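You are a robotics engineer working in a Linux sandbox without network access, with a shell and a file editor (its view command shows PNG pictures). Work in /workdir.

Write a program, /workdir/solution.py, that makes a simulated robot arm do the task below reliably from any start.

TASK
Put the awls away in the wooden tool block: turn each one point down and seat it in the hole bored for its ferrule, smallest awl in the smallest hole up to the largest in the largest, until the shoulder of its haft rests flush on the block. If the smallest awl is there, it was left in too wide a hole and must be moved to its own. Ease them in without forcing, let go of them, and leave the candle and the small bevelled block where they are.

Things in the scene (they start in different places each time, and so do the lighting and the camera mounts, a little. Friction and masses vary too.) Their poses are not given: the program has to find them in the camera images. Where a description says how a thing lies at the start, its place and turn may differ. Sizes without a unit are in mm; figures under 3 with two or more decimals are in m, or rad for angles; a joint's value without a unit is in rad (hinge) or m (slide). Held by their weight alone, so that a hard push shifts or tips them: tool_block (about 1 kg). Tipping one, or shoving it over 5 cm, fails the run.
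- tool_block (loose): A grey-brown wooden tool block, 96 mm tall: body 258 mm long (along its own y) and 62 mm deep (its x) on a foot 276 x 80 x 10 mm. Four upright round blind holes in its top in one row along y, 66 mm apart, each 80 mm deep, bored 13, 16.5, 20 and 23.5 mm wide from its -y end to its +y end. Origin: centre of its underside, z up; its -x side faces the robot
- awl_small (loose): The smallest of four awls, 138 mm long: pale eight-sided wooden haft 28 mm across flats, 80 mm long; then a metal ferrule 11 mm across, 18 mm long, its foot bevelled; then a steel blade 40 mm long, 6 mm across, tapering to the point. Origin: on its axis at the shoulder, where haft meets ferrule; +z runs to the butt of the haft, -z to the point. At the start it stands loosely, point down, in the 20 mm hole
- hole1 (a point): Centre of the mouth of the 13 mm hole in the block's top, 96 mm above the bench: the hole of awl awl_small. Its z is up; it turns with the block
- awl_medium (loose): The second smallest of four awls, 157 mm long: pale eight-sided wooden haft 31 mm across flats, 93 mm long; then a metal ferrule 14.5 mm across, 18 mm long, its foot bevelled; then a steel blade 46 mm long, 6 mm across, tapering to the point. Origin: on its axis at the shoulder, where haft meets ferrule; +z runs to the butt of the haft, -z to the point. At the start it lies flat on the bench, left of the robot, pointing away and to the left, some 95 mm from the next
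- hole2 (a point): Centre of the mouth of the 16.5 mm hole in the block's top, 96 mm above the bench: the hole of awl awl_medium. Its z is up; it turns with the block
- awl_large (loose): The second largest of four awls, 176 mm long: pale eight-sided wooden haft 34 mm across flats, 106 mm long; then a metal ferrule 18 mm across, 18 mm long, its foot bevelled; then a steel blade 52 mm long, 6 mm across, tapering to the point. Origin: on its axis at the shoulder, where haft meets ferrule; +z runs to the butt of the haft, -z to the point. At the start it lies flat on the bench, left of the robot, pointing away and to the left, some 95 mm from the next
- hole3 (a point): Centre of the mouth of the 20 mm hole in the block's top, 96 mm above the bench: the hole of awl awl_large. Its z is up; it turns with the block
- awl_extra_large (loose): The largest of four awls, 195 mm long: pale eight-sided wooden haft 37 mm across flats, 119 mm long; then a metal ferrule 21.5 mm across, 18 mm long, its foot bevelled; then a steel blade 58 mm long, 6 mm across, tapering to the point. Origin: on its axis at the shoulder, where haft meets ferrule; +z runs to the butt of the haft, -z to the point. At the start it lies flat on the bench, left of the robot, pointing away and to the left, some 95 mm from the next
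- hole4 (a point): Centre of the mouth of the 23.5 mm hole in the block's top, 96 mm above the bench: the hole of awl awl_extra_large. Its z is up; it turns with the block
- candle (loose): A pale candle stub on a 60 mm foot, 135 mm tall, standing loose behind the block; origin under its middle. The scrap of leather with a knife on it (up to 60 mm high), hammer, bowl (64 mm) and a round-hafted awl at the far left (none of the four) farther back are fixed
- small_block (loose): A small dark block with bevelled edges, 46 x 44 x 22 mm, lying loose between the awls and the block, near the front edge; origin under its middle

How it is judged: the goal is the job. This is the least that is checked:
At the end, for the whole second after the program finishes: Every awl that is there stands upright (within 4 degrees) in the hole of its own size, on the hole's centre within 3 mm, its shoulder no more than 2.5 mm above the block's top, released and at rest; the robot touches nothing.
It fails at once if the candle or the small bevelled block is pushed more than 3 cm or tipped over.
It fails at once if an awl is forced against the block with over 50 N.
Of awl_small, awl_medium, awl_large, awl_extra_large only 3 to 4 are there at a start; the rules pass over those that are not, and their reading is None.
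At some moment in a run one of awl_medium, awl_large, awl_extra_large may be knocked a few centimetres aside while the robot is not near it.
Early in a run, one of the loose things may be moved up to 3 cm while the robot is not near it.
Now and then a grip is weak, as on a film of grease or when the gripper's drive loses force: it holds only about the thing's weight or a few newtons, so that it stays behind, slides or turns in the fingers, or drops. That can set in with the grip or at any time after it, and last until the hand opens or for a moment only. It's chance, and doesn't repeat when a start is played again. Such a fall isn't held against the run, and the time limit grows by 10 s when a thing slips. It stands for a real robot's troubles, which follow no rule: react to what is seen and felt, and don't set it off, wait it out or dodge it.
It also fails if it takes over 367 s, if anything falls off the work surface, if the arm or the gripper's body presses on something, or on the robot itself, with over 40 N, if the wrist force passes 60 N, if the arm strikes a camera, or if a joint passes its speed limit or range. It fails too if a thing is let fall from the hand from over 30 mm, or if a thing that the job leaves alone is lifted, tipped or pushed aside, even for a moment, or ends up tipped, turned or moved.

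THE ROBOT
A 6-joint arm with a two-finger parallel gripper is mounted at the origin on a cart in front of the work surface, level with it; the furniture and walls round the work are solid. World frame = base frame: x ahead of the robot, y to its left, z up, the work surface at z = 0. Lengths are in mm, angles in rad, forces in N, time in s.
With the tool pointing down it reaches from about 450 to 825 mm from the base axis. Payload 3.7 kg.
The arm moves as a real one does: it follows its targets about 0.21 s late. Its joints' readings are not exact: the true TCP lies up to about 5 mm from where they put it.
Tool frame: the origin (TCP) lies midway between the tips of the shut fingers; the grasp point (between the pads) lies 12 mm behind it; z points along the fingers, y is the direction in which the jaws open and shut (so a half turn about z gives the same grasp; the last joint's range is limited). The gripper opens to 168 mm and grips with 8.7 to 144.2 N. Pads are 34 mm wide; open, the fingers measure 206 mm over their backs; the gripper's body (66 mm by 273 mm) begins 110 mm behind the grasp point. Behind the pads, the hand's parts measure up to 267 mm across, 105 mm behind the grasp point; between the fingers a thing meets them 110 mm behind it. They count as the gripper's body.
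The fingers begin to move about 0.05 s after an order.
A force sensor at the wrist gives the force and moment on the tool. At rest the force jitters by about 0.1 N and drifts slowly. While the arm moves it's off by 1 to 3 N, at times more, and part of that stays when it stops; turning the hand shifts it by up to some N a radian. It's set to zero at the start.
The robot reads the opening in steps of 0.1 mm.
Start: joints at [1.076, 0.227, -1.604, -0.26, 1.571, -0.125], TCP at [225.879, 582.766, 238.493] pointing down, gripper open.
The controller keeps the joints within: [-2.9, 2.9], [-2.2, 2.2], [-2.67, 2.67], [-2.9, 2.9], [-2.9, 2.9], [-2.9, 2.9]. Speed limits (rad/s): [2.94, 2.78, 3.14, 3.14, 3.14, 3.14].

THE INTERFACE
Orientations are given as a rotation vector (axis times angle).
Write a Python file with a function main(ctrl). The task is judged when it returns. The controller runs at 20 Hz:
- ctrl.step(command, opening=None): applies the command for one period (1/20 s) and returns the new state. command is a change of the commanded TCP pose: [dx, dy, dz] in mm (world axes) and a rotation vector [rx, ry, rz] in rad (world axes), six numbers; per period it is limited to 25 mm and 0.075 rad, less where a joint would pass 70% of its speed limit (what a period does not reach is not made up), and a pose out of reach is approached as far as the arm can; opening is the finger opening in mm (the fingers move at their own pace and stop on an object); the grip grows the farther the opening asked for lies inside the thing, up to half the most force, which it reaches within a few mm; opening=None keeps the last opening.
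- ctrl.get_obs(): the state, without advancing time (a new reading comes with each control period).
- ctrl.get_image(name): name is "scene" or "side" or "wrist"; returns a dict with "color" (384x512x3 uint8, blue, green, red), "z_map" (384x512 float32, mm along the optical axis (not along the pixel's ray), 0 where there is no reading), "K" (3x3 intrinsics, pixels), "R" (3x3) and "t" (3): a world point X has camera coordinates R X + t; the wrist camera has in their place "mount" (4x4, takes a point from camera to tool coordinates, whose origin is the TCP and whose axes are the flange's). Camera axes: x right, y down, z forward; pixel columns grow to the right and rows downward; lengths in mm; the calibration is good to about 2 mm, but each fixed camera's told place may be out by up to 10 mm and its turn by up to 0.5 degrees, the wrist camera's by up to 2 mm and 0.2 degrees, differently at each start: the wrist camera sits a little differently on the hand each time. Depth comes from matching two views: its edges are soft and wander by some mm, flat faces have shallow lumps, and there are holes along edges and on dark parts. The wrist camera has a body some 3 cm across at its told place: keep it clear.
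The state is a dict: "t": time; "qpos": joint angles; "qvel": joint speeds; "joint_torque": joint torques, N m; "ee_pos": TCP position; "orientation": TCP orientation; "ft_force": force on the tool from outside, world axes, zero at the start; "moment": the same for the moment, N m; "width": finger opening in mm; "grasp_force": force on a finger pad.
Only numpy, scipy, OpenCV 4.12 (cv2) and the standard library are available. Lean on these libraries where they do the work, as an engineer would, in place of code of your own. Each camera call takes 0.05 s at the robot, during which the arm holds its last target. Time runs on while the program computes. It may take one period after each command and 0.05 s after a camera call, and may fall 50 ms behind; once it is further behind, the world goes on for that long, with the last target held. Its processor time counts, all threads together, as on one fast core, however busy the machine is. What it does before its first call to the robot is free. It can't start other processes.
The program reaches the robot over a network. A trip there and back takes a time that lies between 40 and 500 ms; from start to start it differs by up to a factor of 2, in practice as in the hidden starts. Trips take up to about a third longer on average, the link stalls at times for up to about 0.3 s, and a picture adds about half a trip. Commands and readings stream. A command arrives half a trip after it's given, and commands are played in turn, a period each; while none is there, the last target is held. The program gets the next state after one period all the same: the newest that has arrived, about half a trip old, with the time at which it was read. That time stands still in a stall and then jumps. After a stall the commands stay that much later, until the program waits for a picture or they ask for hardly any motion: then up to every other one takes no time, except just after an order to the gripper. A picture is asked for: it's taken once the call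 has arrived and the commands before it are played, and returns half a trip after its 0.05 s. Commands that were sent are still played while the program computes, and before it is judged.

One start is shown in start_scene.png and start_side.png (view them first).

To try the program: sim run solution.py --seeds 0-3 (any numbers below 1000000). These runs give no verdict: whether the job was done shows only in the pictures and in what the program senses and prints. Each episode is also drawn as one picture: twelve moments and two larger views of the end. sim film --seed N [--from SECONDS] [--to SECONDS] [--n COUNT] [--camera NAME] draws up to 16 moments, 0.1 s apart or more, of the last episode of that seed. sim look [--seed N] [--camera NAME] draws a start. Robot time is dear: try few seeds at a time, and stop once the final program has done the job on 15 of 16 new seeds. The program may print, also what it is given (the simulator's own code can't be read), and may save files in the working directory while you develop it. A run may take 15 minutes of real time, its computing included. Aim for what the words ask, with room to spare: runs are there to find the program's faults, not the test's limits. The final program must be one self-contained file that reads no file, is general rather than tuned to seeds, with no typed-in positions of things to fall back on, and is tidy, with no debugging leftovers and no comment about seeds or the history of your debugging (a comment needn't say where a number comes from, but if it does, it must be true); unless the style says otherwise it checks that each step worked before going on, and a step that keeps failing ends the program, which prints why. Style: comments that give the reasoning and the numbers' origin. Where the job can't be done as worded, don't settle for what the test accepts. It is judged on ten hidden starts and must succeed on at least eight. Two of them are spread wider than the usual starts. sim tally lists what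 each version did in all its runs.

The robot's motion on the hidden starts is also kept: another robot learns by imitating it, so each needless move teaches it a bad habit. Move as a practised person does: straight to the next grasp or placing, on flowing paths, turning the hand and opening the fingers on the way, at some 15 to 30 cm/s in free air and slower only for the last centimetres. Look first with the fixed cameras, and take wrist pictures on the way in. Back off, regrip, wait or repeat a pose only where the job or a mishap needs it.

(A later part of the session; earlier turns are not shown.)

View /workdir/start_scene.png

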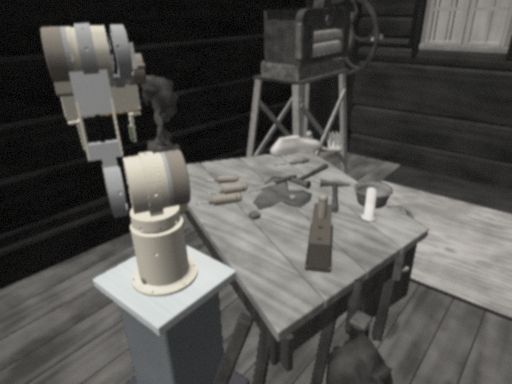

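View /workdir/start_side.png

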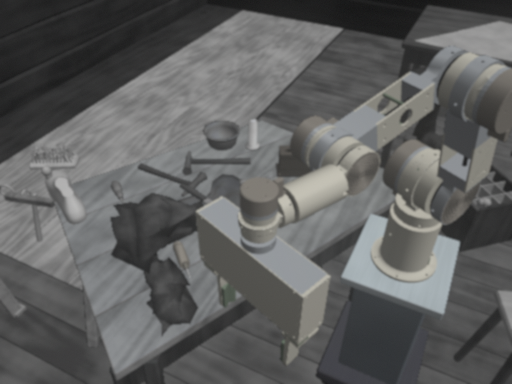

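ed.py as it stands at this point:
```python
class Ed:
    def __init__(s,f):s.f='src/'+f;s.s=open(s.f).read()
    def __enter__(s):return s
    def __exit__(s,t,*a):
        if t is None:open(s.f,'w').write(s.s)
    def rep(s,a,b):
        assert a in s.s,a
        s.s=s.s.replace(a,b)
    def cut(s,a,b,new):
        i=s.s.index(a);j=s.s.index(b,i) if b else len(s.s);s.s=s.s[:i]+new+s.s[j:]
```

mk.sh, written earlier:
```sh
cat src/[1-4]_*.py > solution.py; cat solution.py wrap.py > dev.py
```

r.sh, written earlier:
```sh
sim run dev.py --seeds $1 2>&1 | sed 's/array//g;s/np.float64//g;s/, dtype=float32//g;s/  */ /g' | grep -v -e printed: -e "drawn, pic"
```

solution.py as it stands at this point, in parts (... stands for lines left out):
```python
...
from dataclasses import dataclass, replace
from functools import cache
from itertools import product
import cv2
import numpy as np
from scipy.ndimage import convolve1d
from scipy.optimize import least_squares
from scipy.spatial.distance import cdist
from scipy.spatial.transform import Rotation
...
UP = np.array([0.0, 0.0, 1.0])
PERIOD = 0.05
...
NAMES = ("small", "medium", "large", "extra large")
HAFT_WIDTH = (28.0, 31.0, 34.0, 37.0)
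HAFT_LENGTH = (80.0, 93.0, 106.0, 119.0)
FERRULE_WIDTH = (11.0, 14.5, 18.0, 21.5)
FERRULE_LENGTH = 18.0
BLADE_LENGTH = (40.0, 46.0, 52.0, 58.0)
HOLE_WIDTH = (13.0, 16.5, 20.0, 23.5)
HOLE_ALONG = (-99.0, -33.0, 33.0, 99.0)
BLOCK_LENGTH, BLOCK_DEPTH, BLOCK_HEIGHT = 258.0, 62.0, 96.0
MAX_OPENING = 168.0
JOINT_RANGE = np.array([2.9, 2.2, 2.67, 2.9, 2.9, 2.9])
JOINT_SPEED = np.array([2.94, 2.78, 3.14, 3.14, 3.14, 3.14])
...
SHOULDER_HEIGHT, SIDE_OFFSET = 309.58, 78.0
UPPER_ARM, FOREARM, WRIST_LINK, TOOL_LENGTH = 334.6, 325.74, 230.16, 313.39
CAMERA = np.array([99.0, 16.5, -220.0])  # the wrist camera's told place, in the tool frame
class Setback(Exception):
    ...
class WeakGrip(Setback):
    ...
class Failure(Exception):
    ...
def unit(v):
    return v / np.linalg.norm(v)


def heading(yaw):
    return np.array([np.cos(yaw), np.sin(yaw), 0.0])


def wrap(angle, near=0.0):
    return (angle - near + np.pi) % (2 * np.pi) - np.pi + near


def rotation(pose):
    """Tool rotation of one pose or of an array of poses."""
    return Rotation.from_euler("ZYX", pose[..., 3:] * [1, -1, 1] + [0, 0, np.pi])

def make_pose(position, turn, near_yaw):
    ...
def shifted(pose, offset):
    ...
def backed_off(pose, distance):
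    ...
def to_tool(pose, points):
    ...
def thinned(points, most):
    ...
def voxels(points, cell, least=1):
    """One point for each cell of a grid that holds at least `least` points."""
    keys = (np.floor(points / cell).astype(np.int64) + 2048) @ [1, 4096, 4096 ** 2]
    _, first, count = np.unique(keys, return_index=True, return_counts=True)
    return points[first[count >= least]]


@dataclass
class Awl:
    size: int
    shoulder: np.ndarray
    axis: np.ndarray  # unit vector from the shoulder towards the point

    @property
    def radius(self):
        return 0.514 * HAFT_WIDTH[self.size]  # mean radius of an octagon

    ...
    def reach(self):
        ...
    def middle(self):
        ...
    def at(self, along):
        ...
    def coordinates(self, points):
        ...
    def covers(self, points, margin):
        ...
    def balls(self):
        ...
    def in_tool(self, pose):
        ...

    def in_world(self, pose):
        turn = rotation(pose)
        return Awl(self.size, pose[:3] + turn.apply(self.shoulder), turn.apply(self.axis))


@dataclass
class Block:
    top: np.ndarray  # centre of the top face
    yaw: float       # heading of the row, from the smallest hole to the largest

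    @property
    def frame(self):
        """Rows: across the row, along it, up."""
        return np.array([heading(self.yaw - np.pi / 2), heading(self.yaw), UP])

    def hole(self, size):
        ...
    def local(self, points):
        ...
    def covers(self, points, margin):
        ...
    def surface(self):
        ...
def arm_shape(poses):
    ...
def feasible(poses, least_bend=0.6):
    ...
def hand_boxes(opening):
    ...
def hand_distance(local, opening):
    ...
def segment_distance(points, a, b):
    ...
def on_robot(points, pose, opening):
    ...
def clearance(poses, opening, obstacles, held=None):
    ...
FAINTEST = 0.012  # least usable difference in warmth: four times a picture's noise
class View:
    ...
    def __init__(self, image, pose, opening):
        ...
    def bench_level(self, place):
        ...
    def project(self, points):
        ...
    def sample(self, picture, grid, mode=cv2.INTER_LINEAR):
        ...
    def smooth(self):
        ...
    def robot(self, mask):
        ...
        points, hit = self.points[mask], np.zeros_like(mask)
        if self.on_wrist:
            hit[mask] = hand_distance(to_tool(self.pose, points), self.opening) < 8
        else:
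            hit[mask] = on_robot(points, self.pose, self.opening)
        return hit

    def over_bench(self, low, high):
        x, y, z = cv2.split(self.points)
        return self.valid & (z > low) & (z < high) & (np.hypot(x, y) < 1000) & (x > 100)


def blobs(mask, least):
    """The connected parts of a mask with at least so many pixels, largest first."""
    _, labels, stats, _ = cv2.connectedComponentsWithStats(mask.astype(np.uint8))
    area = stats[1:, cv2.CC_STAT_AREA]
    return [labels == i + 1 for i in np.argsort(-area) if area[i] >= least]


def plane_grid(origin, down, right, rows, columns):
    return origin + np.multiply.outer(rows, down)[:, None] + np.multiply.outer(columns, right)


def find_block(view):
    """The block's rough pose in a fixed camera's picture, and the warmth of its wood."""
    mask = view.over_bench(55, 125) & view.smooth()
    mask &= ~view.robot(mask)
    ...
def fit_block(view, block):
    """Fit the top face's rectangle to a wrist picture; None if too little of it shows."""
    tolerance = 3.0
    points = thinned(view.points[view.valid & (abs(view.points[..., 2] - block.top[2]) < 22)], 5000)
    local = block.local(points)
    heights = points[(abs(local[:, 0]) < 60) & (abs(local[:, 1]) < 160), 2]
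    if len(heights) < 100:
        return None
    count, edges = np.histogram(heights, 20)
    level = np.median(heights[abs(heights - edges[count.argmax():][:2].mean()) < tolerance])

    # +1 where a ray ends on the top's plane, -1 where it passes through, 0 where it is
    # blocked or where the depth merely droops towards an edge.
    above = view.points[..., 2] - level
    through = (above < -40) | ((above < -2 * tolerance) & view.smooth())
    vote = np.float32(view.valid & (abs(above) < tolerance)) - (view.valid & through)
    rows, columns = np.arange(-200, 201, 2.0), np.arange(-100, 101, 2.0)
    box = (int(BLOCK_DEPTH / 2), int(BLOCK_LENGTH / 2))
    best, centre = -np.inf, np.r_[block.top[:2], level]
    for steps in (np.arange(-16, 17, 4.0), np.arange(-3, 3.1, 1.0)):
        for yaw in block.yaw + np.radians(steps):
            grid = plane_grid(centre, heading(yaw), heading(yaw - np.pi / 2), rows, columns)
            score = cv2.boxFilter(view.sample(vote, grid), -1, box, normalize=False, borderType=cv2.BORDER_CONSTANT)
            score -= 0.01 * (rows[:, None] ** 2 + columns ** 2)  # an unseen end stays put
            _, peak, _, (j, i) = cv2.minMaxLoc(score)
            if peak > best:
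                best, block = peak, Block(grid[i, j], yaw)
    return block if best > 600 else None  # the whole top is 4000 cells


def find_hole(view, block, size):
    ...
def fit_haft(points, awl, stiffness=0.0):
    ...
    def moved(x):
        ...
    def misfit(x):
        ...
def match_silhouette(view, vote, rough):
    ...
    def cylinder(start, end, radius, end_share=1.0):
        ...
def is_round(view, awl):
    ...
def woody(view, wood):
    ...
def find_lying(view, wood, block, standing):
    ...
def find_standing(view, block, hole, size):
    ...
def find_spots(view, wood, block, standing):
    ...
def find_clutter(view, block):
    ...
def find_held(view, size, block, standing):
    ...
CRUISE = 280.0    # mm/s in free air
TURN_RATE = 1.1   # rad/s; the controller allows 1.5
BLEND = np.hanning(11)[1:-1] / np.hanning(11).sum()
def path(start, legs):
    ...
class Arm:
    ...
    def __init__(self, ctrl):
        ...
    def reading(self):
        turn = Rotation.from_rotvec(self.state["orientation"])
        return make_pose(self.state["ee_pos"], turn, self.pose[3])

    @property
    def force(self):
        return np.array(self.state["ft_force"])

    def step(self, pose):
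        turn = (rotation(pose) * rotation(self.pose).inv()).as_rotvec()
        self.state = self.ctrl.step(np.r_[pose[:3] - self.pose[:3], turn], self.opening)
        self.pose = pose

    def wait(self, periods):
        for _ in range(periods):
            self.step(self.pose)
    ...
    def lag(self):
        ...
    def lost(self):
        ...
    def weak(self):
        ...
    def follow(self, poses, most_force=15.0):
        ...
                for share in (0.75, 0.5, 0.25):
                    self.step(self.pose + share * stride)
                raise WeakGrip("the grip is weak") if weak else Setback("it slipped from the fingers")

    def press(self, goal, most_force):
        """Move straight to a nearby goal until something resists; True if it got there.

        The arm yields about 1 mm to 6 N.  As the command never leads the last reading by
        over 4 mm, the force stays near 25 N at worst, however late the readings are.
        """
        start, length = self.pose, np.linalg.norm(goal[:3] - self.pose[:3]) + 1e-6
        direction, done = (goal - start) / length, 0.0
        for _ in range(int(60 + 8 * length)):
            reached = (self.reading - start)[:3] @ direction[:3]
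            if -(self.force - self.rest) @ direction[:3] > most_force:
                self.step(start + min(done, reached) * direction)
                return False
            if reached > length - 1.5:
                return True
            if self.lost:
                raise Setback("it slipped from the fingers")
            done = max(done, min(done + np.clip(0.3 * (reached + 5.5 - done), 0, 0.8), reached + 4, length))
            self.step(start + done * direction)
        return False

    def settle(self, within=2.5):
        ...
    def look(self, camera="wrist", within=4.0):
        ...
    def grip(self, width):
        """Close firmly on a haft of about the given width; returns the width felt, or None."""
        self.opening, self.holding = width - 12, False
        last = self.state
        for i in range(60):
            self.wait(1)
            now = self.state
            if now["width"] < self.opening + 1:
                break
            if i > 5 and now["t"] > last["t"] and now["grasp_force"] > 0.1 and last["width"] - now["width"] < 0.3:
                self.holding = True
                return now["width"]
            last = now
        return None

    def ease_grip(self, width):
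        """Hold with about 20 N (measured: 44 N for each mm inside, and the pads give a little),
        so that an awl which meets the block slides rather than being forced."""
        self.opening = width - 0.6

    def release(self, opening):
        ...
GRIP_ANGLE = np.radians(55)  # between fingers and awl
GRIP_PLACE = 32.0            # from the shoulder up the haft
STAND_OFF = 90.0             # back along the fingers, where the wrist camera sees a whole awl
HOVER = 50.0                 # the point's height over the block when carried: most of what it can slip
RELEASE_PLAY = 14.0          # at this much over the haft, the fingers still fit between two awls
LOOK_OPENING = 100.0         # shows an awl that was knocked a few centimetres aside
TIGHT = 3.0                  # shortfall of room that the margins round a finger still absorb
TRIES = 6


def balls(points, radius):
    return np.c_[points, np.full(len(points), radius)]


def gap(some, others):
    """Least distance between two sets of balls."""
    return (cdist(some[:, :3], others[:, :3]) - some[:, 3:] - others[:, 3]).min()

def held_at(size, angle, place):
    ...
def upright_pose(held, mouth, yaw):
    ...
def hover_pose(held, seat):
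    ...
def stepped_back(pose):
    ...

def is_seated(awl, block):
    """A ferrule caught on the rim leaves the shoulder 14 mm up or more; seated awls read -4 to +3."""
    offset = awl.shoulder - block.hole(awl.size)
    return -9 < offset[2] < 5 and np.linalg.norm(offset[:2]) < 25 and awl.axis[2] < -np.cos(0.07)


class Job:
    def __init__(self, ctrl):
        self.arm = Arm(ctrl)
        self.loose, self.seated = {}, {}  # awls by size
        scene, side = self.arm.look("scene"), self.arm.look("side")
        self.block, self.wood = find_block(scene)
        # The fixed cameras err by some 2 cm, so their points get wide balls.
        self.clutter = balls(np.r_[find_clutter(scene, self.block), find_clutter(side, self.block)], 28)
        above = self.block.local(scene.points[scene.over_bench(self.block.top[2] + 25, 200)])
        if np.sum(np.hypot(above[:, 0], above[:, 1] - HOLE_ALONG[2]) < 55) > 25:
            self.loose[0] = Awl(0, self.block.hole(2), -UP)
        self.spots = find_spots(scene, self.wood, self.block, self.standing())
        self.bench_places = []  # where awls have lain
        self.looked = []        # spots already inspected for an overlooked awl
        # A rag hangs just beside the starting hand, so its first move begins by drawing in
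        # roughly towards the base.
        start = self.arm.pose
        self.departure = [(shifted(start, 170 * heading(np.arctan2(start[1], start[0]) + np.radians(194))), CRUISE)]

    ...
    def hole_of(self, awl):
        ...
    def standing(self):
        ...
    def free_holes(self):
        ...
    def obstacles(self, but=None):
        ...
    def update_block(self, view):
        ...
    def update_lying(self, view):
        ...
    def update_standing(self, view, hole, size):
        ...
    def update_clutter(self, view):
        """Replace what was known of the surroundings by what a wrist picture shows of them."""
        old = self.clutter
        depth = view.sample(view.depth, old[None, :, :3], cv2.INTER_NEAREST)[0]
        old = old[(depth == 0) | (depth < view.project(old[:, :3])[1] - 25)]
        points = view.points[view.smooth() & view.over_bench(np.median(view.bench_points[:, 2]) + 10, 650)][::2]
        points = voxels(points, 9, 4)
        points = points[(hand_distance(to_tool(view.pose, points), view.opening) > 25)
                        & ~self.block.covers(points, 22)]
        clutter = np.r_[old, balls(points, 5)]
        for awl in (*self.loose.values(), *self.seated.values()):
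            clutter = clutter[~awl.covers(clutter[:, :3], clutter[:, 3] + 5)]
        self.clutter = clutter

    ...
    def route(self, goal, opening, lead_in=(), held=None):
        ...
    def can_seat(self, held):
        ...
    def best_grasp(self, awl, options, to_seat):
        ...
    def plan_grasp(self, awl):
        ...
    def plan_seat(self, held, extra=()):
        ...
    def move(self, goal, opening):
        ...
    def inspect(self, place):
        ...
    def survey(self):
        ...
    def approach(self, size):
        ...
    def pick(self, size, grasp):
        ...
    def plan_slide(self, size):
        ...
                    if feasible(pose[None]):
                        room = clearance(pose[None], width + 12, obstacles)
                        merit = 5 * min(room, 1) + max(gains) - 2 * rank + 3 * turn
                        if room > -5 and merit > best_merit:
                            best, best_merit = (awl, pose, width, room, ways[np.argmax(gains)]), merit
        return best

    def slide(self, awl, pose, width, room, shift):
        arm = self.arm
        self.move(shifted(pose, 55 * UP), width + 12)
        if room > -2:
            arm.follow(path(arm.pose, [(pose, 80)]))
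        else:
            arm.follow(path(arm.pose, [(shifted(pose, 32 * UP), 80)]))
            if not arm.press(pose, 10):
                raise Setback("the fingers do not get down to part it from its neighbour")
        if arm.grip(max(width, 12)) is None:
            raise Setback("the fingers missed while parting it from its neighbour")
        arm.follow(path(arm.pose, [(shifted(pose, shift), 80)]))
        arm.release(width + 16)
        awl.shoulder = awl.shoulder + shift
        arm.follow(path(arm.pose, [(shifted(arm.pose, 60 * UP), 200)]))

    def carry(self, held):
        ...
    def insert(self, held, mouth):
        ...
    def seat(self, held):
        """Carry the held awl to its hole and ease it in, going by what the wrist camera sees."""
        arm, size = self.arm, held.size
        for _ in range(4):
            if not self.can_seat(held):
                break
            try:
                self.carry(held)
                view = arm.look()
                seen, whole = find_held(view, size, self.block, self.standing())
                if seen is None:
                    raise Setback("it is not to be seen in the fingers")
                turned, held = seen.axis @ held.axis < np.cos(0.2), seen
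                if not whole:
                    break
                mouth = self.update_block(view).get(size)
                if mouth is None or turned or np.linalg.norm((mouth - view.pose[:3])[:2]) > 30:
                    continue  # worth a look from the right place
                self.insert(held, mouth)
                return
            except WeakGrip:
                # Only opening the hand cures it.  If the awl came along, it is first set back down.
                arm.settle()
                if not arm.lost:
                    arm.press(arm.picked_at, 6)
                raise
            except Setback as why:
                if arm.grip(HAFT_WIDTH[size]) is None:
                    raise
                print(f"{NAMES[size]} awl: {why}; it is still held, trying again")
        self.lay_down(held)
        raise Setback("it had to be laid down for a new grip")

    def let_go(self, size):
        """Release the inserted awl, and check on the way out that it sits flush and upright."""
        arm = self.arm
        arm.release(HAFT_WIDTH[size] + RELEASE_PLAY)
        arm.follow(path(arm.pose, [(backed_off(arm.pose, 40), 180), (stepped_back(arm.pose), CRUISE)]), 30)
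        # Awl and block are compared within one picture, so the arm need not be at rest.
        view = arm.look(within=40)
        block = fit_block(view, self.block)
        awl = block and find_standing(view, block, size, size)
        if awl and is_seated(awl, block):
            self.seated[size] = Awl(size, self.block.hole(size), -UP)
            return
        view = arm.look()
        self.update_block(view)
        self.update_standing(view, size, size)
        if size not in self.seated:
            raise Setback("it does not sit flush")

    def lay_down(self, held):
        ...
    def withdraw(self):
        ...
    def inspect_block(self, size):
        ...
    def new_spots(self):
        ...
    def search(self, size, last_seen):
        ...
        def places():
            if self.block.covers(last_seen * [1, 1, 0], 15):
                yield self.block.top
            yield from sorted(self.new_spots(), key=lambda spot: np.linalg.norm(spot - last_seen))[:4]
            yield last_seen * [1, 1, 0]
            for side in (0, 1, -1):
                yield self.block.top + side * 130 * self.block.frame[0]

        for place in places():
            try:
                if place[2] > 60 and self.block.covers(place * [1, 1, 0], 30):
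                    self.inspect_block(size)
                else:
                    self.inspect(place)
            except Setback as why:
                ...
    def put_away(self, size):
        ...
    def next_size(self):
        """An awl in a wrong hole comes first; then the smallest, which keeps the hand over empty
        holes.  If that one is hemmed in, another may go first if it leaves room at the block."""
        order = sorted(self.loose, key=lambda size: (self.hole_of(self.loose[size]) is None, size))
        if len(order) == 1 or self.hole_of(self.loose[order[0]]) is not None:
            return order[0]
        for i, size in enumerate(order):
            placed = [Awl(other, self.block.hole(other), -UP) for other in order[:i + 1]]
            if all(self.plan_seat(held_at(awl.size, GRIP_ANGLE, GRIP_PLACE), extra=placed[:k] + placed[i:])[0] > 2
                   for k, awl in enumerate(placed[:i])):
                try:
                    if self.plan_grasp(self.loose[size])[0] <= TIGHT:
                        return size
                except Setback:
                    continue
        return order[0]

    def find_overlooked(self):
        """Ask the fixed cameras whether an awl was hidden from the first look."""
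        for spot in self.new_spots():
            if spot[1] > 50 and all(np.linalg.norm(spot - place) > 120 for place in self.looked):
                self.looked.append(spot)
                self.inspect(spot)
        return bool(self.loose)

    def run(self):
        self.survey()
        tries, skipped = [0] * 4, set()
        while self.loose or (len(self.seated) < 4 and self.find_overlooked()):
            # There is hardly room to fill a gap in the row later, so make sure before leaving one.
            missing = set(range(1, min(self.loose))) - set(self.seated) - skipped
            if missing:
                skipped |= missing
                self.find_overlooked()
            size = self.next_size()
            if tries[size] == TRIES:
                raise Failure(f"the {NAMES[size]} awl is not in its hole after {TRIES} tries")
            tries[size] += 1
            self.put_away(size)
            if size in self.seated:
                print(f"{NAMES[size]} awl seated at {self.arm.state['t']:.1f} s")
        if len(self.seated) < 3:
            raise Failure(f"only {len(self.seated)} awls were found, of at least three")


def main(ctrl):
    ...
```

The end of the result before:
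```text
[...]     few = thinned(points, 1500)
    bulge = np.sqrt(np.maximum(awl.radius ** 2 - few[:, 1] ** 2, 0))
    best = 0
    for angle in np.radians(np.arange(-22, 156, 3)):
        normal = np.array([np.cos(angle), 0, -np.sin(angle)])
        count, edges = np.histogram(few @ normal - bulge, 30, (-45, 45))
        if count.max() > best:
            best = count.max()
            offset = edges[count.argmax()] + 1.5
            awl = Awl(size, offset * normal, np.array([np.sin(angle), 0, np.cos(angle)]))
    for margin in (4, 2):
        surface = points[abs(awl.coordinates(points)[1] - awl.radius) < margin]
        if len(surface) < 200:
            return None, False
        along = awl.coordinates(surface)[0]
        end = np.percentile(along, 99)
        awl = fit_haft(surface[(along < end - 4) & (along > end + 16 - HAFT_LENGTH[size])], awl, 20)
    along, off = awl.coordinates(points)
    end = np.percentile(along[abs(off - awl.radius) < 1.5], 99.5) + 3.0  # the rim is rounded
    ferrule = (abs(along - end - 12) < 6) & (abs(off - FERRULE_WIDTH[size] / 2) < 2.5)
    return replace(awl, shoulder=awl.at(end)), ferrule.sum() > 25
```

```bash
cd /workdir && sed -n 290,320p src/4_job.py; cat wrap.py lib.py inj.py; ls -t d | head
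```

```text
            if abs(change[3:]).max() < 0.6 and np.linalg.norm(change[:3]) < 70:
                return grasp
        raise Setback("it does not keep still")

    def pick(self, size, grasp):
        """Reach in and grip an awl; returns it in the tool frame."""
        arm = self.arm
        shortfall, pose, arm.opening = grasp
        line_up = (backed_off(pose, 60), 200)
        if shortfall <= TIGHT:
            arm.follow(path(arm.pose, [line_up, (backed_off(pose, 12), 160), (pose, 60)]))
            arm.wait(2)
        else:  # a finger has to nudge a neighbour aside
            arm.follow(path(arm.pose, [line_up, (backed_off(pose, 45), 100)]))
            if not arm.press(pose, 12):
                raise Setback("the fingers do not get down beside it")
        felt = arm.grip(HAFT_WIDTH[size])
        if felt and arm.weak:
            print(f"{NAMES[size]} awl: the grip is weak, closing anew")
            arm.release(HAFT_WIDTH[size] + 10)
            arm.wait(4)
            felt = arm.grip(HAFT_WIDTH[size])
        if felt and self.hole_of(self.loose[size]) is None:
            # The fingers measure a lying haft's flats better than the camera does.
            actual = int(np.argmin(abs(np.array(HAFT_WIDTH) - 0.4 - felt)))
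            if actual != size and actual not in self.seated and abs(HAFT_WIDTH[actual] - 0.4 - felt) < 0.3:
                self.loose[actual], size = replace(self.loose.pop(size), size=actual), actual
        # An octagon is 8% wider over its corners than over its flats.
        if felt is None or not -2.0 < felt - HAFT_WIDTH[size] < 0.08 * HAFT_WIDTH[size] + 1:
            raise Setback("the fingers did not close on its haft")
        arm.picked_at = pose


import pickle, traceback, time
_main = main
class Tap:
    def __init__(s, c): s.c=c; s.L=[]; s.I=[]
    def get_obs(s): return s.c.get_obs()
    def step(s, cmd, op=None):
        o=s.c.step(cmd,op); s.L.append((dict(o),np.array(cmd),op)); return o
    def get_image(s,n):
        im=s.c.get_image(n); s.I.append((n,im,dict(s.c.get_obs()),len(s.L))); return im
NOTES=[]
def spy(cls,name,fmt):
    f=getattr(cls,name)
    def g(self,*a,**k):
        r=f(self,*a,**k); arm=getattr(self,'arm',self); print('  %.1f'%arm.state['t'],name,fmt(self,a,r)); return r
    setattr(cls,name,g)
spy(Job,'approach',lambda s,a,r:(a[0],r))
spy(Job,'pick',lambda s,a,r:(r.shoulder,r.axis,round(s.arm.state['width'],1)))
spy(Job,'insert',lambda s,a,r:(a[0].shoulder,a[0].axis,a[1],'left',round(s.arm.reading[2]-upright_pose(a[0],a[1],s.arm.pose[3])[2],1),s.arm.force-s.arm.rest,round(s.arm.state['grasp_force'])))
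spy(Job,'inspect',lambda s,a,r:(a[0],list(s.loose)))
spy(Job,'plan_slide',lambda s,a,r:r)
spy(Job,'inspect_block',lambda s,a,r:a)
spy(Job,'new_spots',lambda s,a,r:r)
_is=is_seated
def is_seated(a,b):
    if np.linalg.norm(a.shoulder-b.hole(a.size))>60: return _is(a,b)
    print('     check',a.shoulder-b.hole(a.size),a.axis); return _is(a,b)
def main(ctrl):
    np.set_printoptions(precision=2,suppress=True,linewidth=170)
    t=Tap(ctrl)
    try: _main(t)
    except Exception: traceback.print_exc(); print(traceback.format_exc())
    f='d/run_%d.pkl'%(t.I[0][1]['t'][0]*-1000); print(f)
    pickle.dump((t.L,t.I,NOTES),open(f,'wb'))
exec(open('t3.py').read().split('#--')[0])
import sys
def load(n):return pickle.load(open('d/run_%s.pkl'%n,'rb'))
def trace(L,a,b,k=1):
    c=np.cumsum([l[1][:3] for l in L],0)+L[0][0]['ee_pos']
    for l,p in list(zip(L,c))[::k]:
        o=l[0]
        if a<=o['t']<=b:print('%.2f'%o['t'],'cmd',p.round(1),'ee',o['ee_pos'].round(1),'F',o['ft_force'].round(1),'M',o['moment'].round(2),'w %.1f g %.0f op %.1f'%(o['width'],o['grasp_force'],l[2]))

done=set()
_seat=Job.seat;_ins=Job.insert
def dump(job,held,xy,yaw):
    arm=job.arm;ang=np.arctan2(held.axis[0],held.axis[2]);p=np.r_[xy,22,yaw,np.pi/2-ang,0]
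    arm.follow(job.route(shifted(p,35*UP),30,[(shifted(arm.pose,95*UP),150)],held));arm.ease_grip(HAFT_WIDTH[held.size]);arm.settle();arm.press(shifted(p,-10*UP),5)
    arm.release(HAFT_WIDTH[held.size]+20);arm.follow(path(arm.pose,[(backed_off(arm.pose,60),150),(shifted(backed_off(arm.pose,120),[0,40,100]),200)]),30);arm.settle()
    raise Setback('INJECTED drop')
def seat(self,held):
    if held.size in DUMP and ('d',held.size) not in done:
        done.add(('d',held.size));dump(self,held,*DUMP[held.size])
    return _seat(self,held)
def insert(self,held,mouth):
    arm=self.arm
    if held.size in JAM and ('j',held.size) not in done:
        done.add(('j',held.size));return _ins(self,held,mouth+JAM[held.size])
    if held.size in LEAN and ('l',held.size) not in done:
        done.add(('l',held.size));s=upright_pose(held,mouth+LEAN[held.size],arm.pose[3])
        arm.follow(path(arm.pose,[(shifted(s,(held.reach+10)*UP),80),(shifted(s,22*UP),60)]));arm.press(shifted(s,15*UP),2);return
    return _ins(self,held,mouth)
Job.seat=seat;Job.insert=insert
a.png
run_291093.pkl
run_310057.pkl
run_289106.pkl
run_302130.pkl
run_304230.pkl
run_307367.pkl
run_299966.pkl
run_294650.pkl
v.png
```

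```bash
cd /workdir && cat > e1.py <<'EOF'
from ed import Ed
with Ed('4_job.py') as e:
    e.cut('''                # Only opening the hand cures it.''','''            except Setback as why:
                if arm.grip''','''                picked_at, arm.picked_at = arm.picked_at, None
                arm.settle()
                if arm.weak:  # else it holds again, and the next picture shows how far it slid
                    self.set_back(picked_at)
                    raise
''')
    e.rep('''    def let_go(self, size):''','''    def set_back(self, picked_at):
        """Return a weakly held awl, if it came along, to where it was picked up."""
        arm = self.arm
        if not arm.lost and arm.pose[2] > picked_at[2] + 25:
            arm.follow(path(arm.pose, [(shifted(picked_at, 20 * UP), 60)]), 5)
        if not arm.lost:
            arm.press(picked_at, 6)

    def let_go(self, size):''')
    e.rep('''def balls(points, radius):
''','''def balls(points, radius):
    """Obstacles as rows of (x, y, z, radius)."""
''')
    e.rep('seated awls read -4 to +3."""','seated awls read -6 to +3."""')
    e.rep('''class Job:
    def __init__''','''class Job:
    """What is known of the scene, and the steps that put the awls away."""

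    def __init__''')
    e.rep('''        self.departure = [(shifted(start, 170 * heading(np.arctan2(start[1], start[0]) + np.radians(194))), CRUISE)]
''','''        inwards = heading(np.arctan2(start[1], start[0]) + np.radians(194))
        self.departure = [(shifted(start, 170 * inwards), CRUISE)]
''')
    e.rep('''    def slide(self, awl, pose, width, room, shift):
''','''    def slide(self, awl, pose, width, room, shift):
        """Slide a lying awl aside, as planned by plan_slide."""
''')
    e.rep('''    def run(self):
''','''    def run(self):
        """Put away one awl after another, until none is left lying."""
''')
    e.rep('''        points = view.points[view.smooth() & view.over_bench(np.median(view.bench_points[:, 2]) + 10, 650)][::2]
        points = voxels(points, 9, 4)
''','''        raised = view.smooth() & view.over_bench(np.median(view.bench_points[:, 2]) + 10, 650)
        points = voxels(view.points[raised][::2], 9, 4)
''')
    e.rep('''            if all(self.plan_seat(held_at(awl.size, GRIP_ANGLE, GRIP_PLACE), extra=placed[:k] + placed[i:])[0] > 2
                   for k, awl in enumerate(placed[:i])):
''','''            rooms = (self.plan_seat(held_at(awl.size, GRIP_ANGLE, GRIP_PLACE), placed[:k] + placed[i:])[0]
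                     for k, awl in enumerate(placed[:i]))
            if all(room > 2 for room in rooms):
''')
with Ed('3_move.py') as e:
    e.rep('''        The arm yields about 1 mm to 6 N.  As the command never leads the last reading by
        over 4 mm, the force stays near 25 N at worst, however late the readings are.''','''        The arm was seen to yield about 1 mm to 6 N.  The command never leads the last reading
        by over 4 mm, which comes to some 25 N, however late the readings are.''')
    e.rep('''        so that an awl which meets the block slides rather than being forced."""''','''        so that an awl which meets something gives way sooner than in a firm grip."""''')
    e.rep('''            if i > 5 and now["t"] > last["t"] and now["grasp_force"] > 0.1 and last["width"] - now["width"] < 0.3:
''','''            stopped = now["t"] > last["t"] and last["width"] - now["width"] < 0.3
            if i > 5 and stopped and now["grasp_force"] > 0.1:
''')
    e.rep('''    def step(self, pose):
''','''    def step(self, pose):
        """Command a pose for one period."""
''')
with Ed('2_see.py') as e:
    e.rep('''            score = cv2.boxFilter(view.sample(vote, grid), -1, box, normalize=False, borderType=cv2.BORDER_CONSTANT)
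''','''            score = cv2.boxFilter(view.sample(vote, grid), -1, box, normalize=False,
                                  borderType=cv2.BORDER_CONSTANT)
''')
    e.rep('''    def over_bench(self, low, high):
''','''    def over_bench(self, low, high):
        """Pixels between two heights, in front of the robot and within a metre of it."""
''')
    e.rep('''def plane_grid(origin, down, right, rows, columns):
''','''def plane_grid(origin, down, right, rows, columns):
    """World points of a plane, arranged as a picture."""
''')
with Ed('1_head.py') as e:
    e.rep('''def wrap(angle, near=0.0):
''','''def wrap(angle, near=0.0):
    """The same angle within half a turn of `near`."""
''')
    e.rep('''class Awl:
''','''class Awl:
    """An awl's size (0 to 3) and pose, in the world or in the tool frame."""
''')
    e.rep('''class Block:
''','''class Block:
    """The tool block's pose; it always stands level."""
''')
EOF
python3 e1.py && sh mk.sh && awk 'length>112{print FILENAME":"FNR": "length}' solution.py; python3 - <<'EOF'
import ast,re
s=open('/workdir/solution.py').read()
t=ast.parse(s)
names=[n.name for n in ast.walk(t) if isinstance(n,(ast.FunctionDef,ast.ClassDef))]+[x.id for n in t.body if isinstance(n,ast.Assign) for x in ast.walk(n.targets[0]) if isinstance(x,ast.Name)]+[a.asname or a.name for n in t.body if isinstance(n,(ast.Import,ast.ImportFrom)) for a in n.names]
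print([n for n in names if len(re.findall(r'\b'+n+r'\b',s))<2]); print(len(s.splitlines()))
EOF
sh r.sh 26
```

```text
['main']
1425
seed 26: ran (60.73 s, 0.86 s of it while the program computed)
 peaks (forces smoothed over 0.04 s; joint_speed as a share of its limit): {'wrist_N': 12.81, 'joint_speed': 0.56}
 3.9 inspect (([535.85, 405.64, 17.51]), [0, 2, 1])
 7.4 approach (0, (0.0, ([ 446.45, -310.37, 129.81, 0.58, -0.96, 0. ]), 50.0))
 9.2 pick (([26.14, 0. , 19.28]), ([0.82, 0. , 0.57]), 28.2)
 16.6 insert (([24.05, 1.14, 17.13]), ([0.82, 0.02, 0.57]), ([ 336.7 , -384.19, 100.35]), 'left', (1.2), ([-0.3 , 0.28, 0.04]), 49)
 check [ 0.12 -1.98 0.08] [ 0.01 0. -1. ]
 small awl seated at 18.2 s
 22.5 approach (1, ((4.249405075073241), ([598.35, 402.68, 14.26, 2.72, 0.44, 0. ]), 53.0))
 22.5 plan_slide (Awl(size=1, shoulder=([532.81, 432.47, 18.58]), axis=([-0.91, 0.41, -0. ])), ([610.19, 397.3 , 11.58, 2.72, 0.1 , 0. ]), 31.0, (7.749126266479493), ([14.48, 31.86, -0. ]))
 28.3 approach (1, (0.0, ([576.54, 448.6 , 15.06, 2.73, 0.44, 0. ]), 53.0))
 30.1 pick (([30.78, -0. , 10.94]), ([ 0.91, -0. , 0.42]), 30.5)
 39.7 insert (([31.22, 0.81, 10.9 ]), ([0.91, 0.01, 0.42]), ([ 391.69, -348.14, 99.45]), 'left', (1.3), ([1.47, 1.82, 0.36]), 21)
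 check [-12.23 -5.95 -0.14] [ 0.01 0.01 -1. ]
 medium awl seated at 41.2 s
 45.7 approach (2, (0.0, ([491.17, 387.85, 16.02, 2.97, 0.61, 0. ]), 56.0))
 47.5 pick (([27.99, -0. , 16.52]), ([ 0.82, -0. , 0.57]), 33.6)
 57.0 insert (([27.99, 0.94, 15.69]), ([0.82, 0.01, 0.58]), ([ 446.85, -311.9 , 99.41]), 'left', (1.1), ([-0.21, 0.16, -0.05]), 24)
 check [-5.64 -3.52 0.11] [ 0.01 -0. -1. ]
 large awl seated at 58.5 s
 59.3 new_spots []
 done: every awl found is seated
 d/run_281162.pkl
1 run
```

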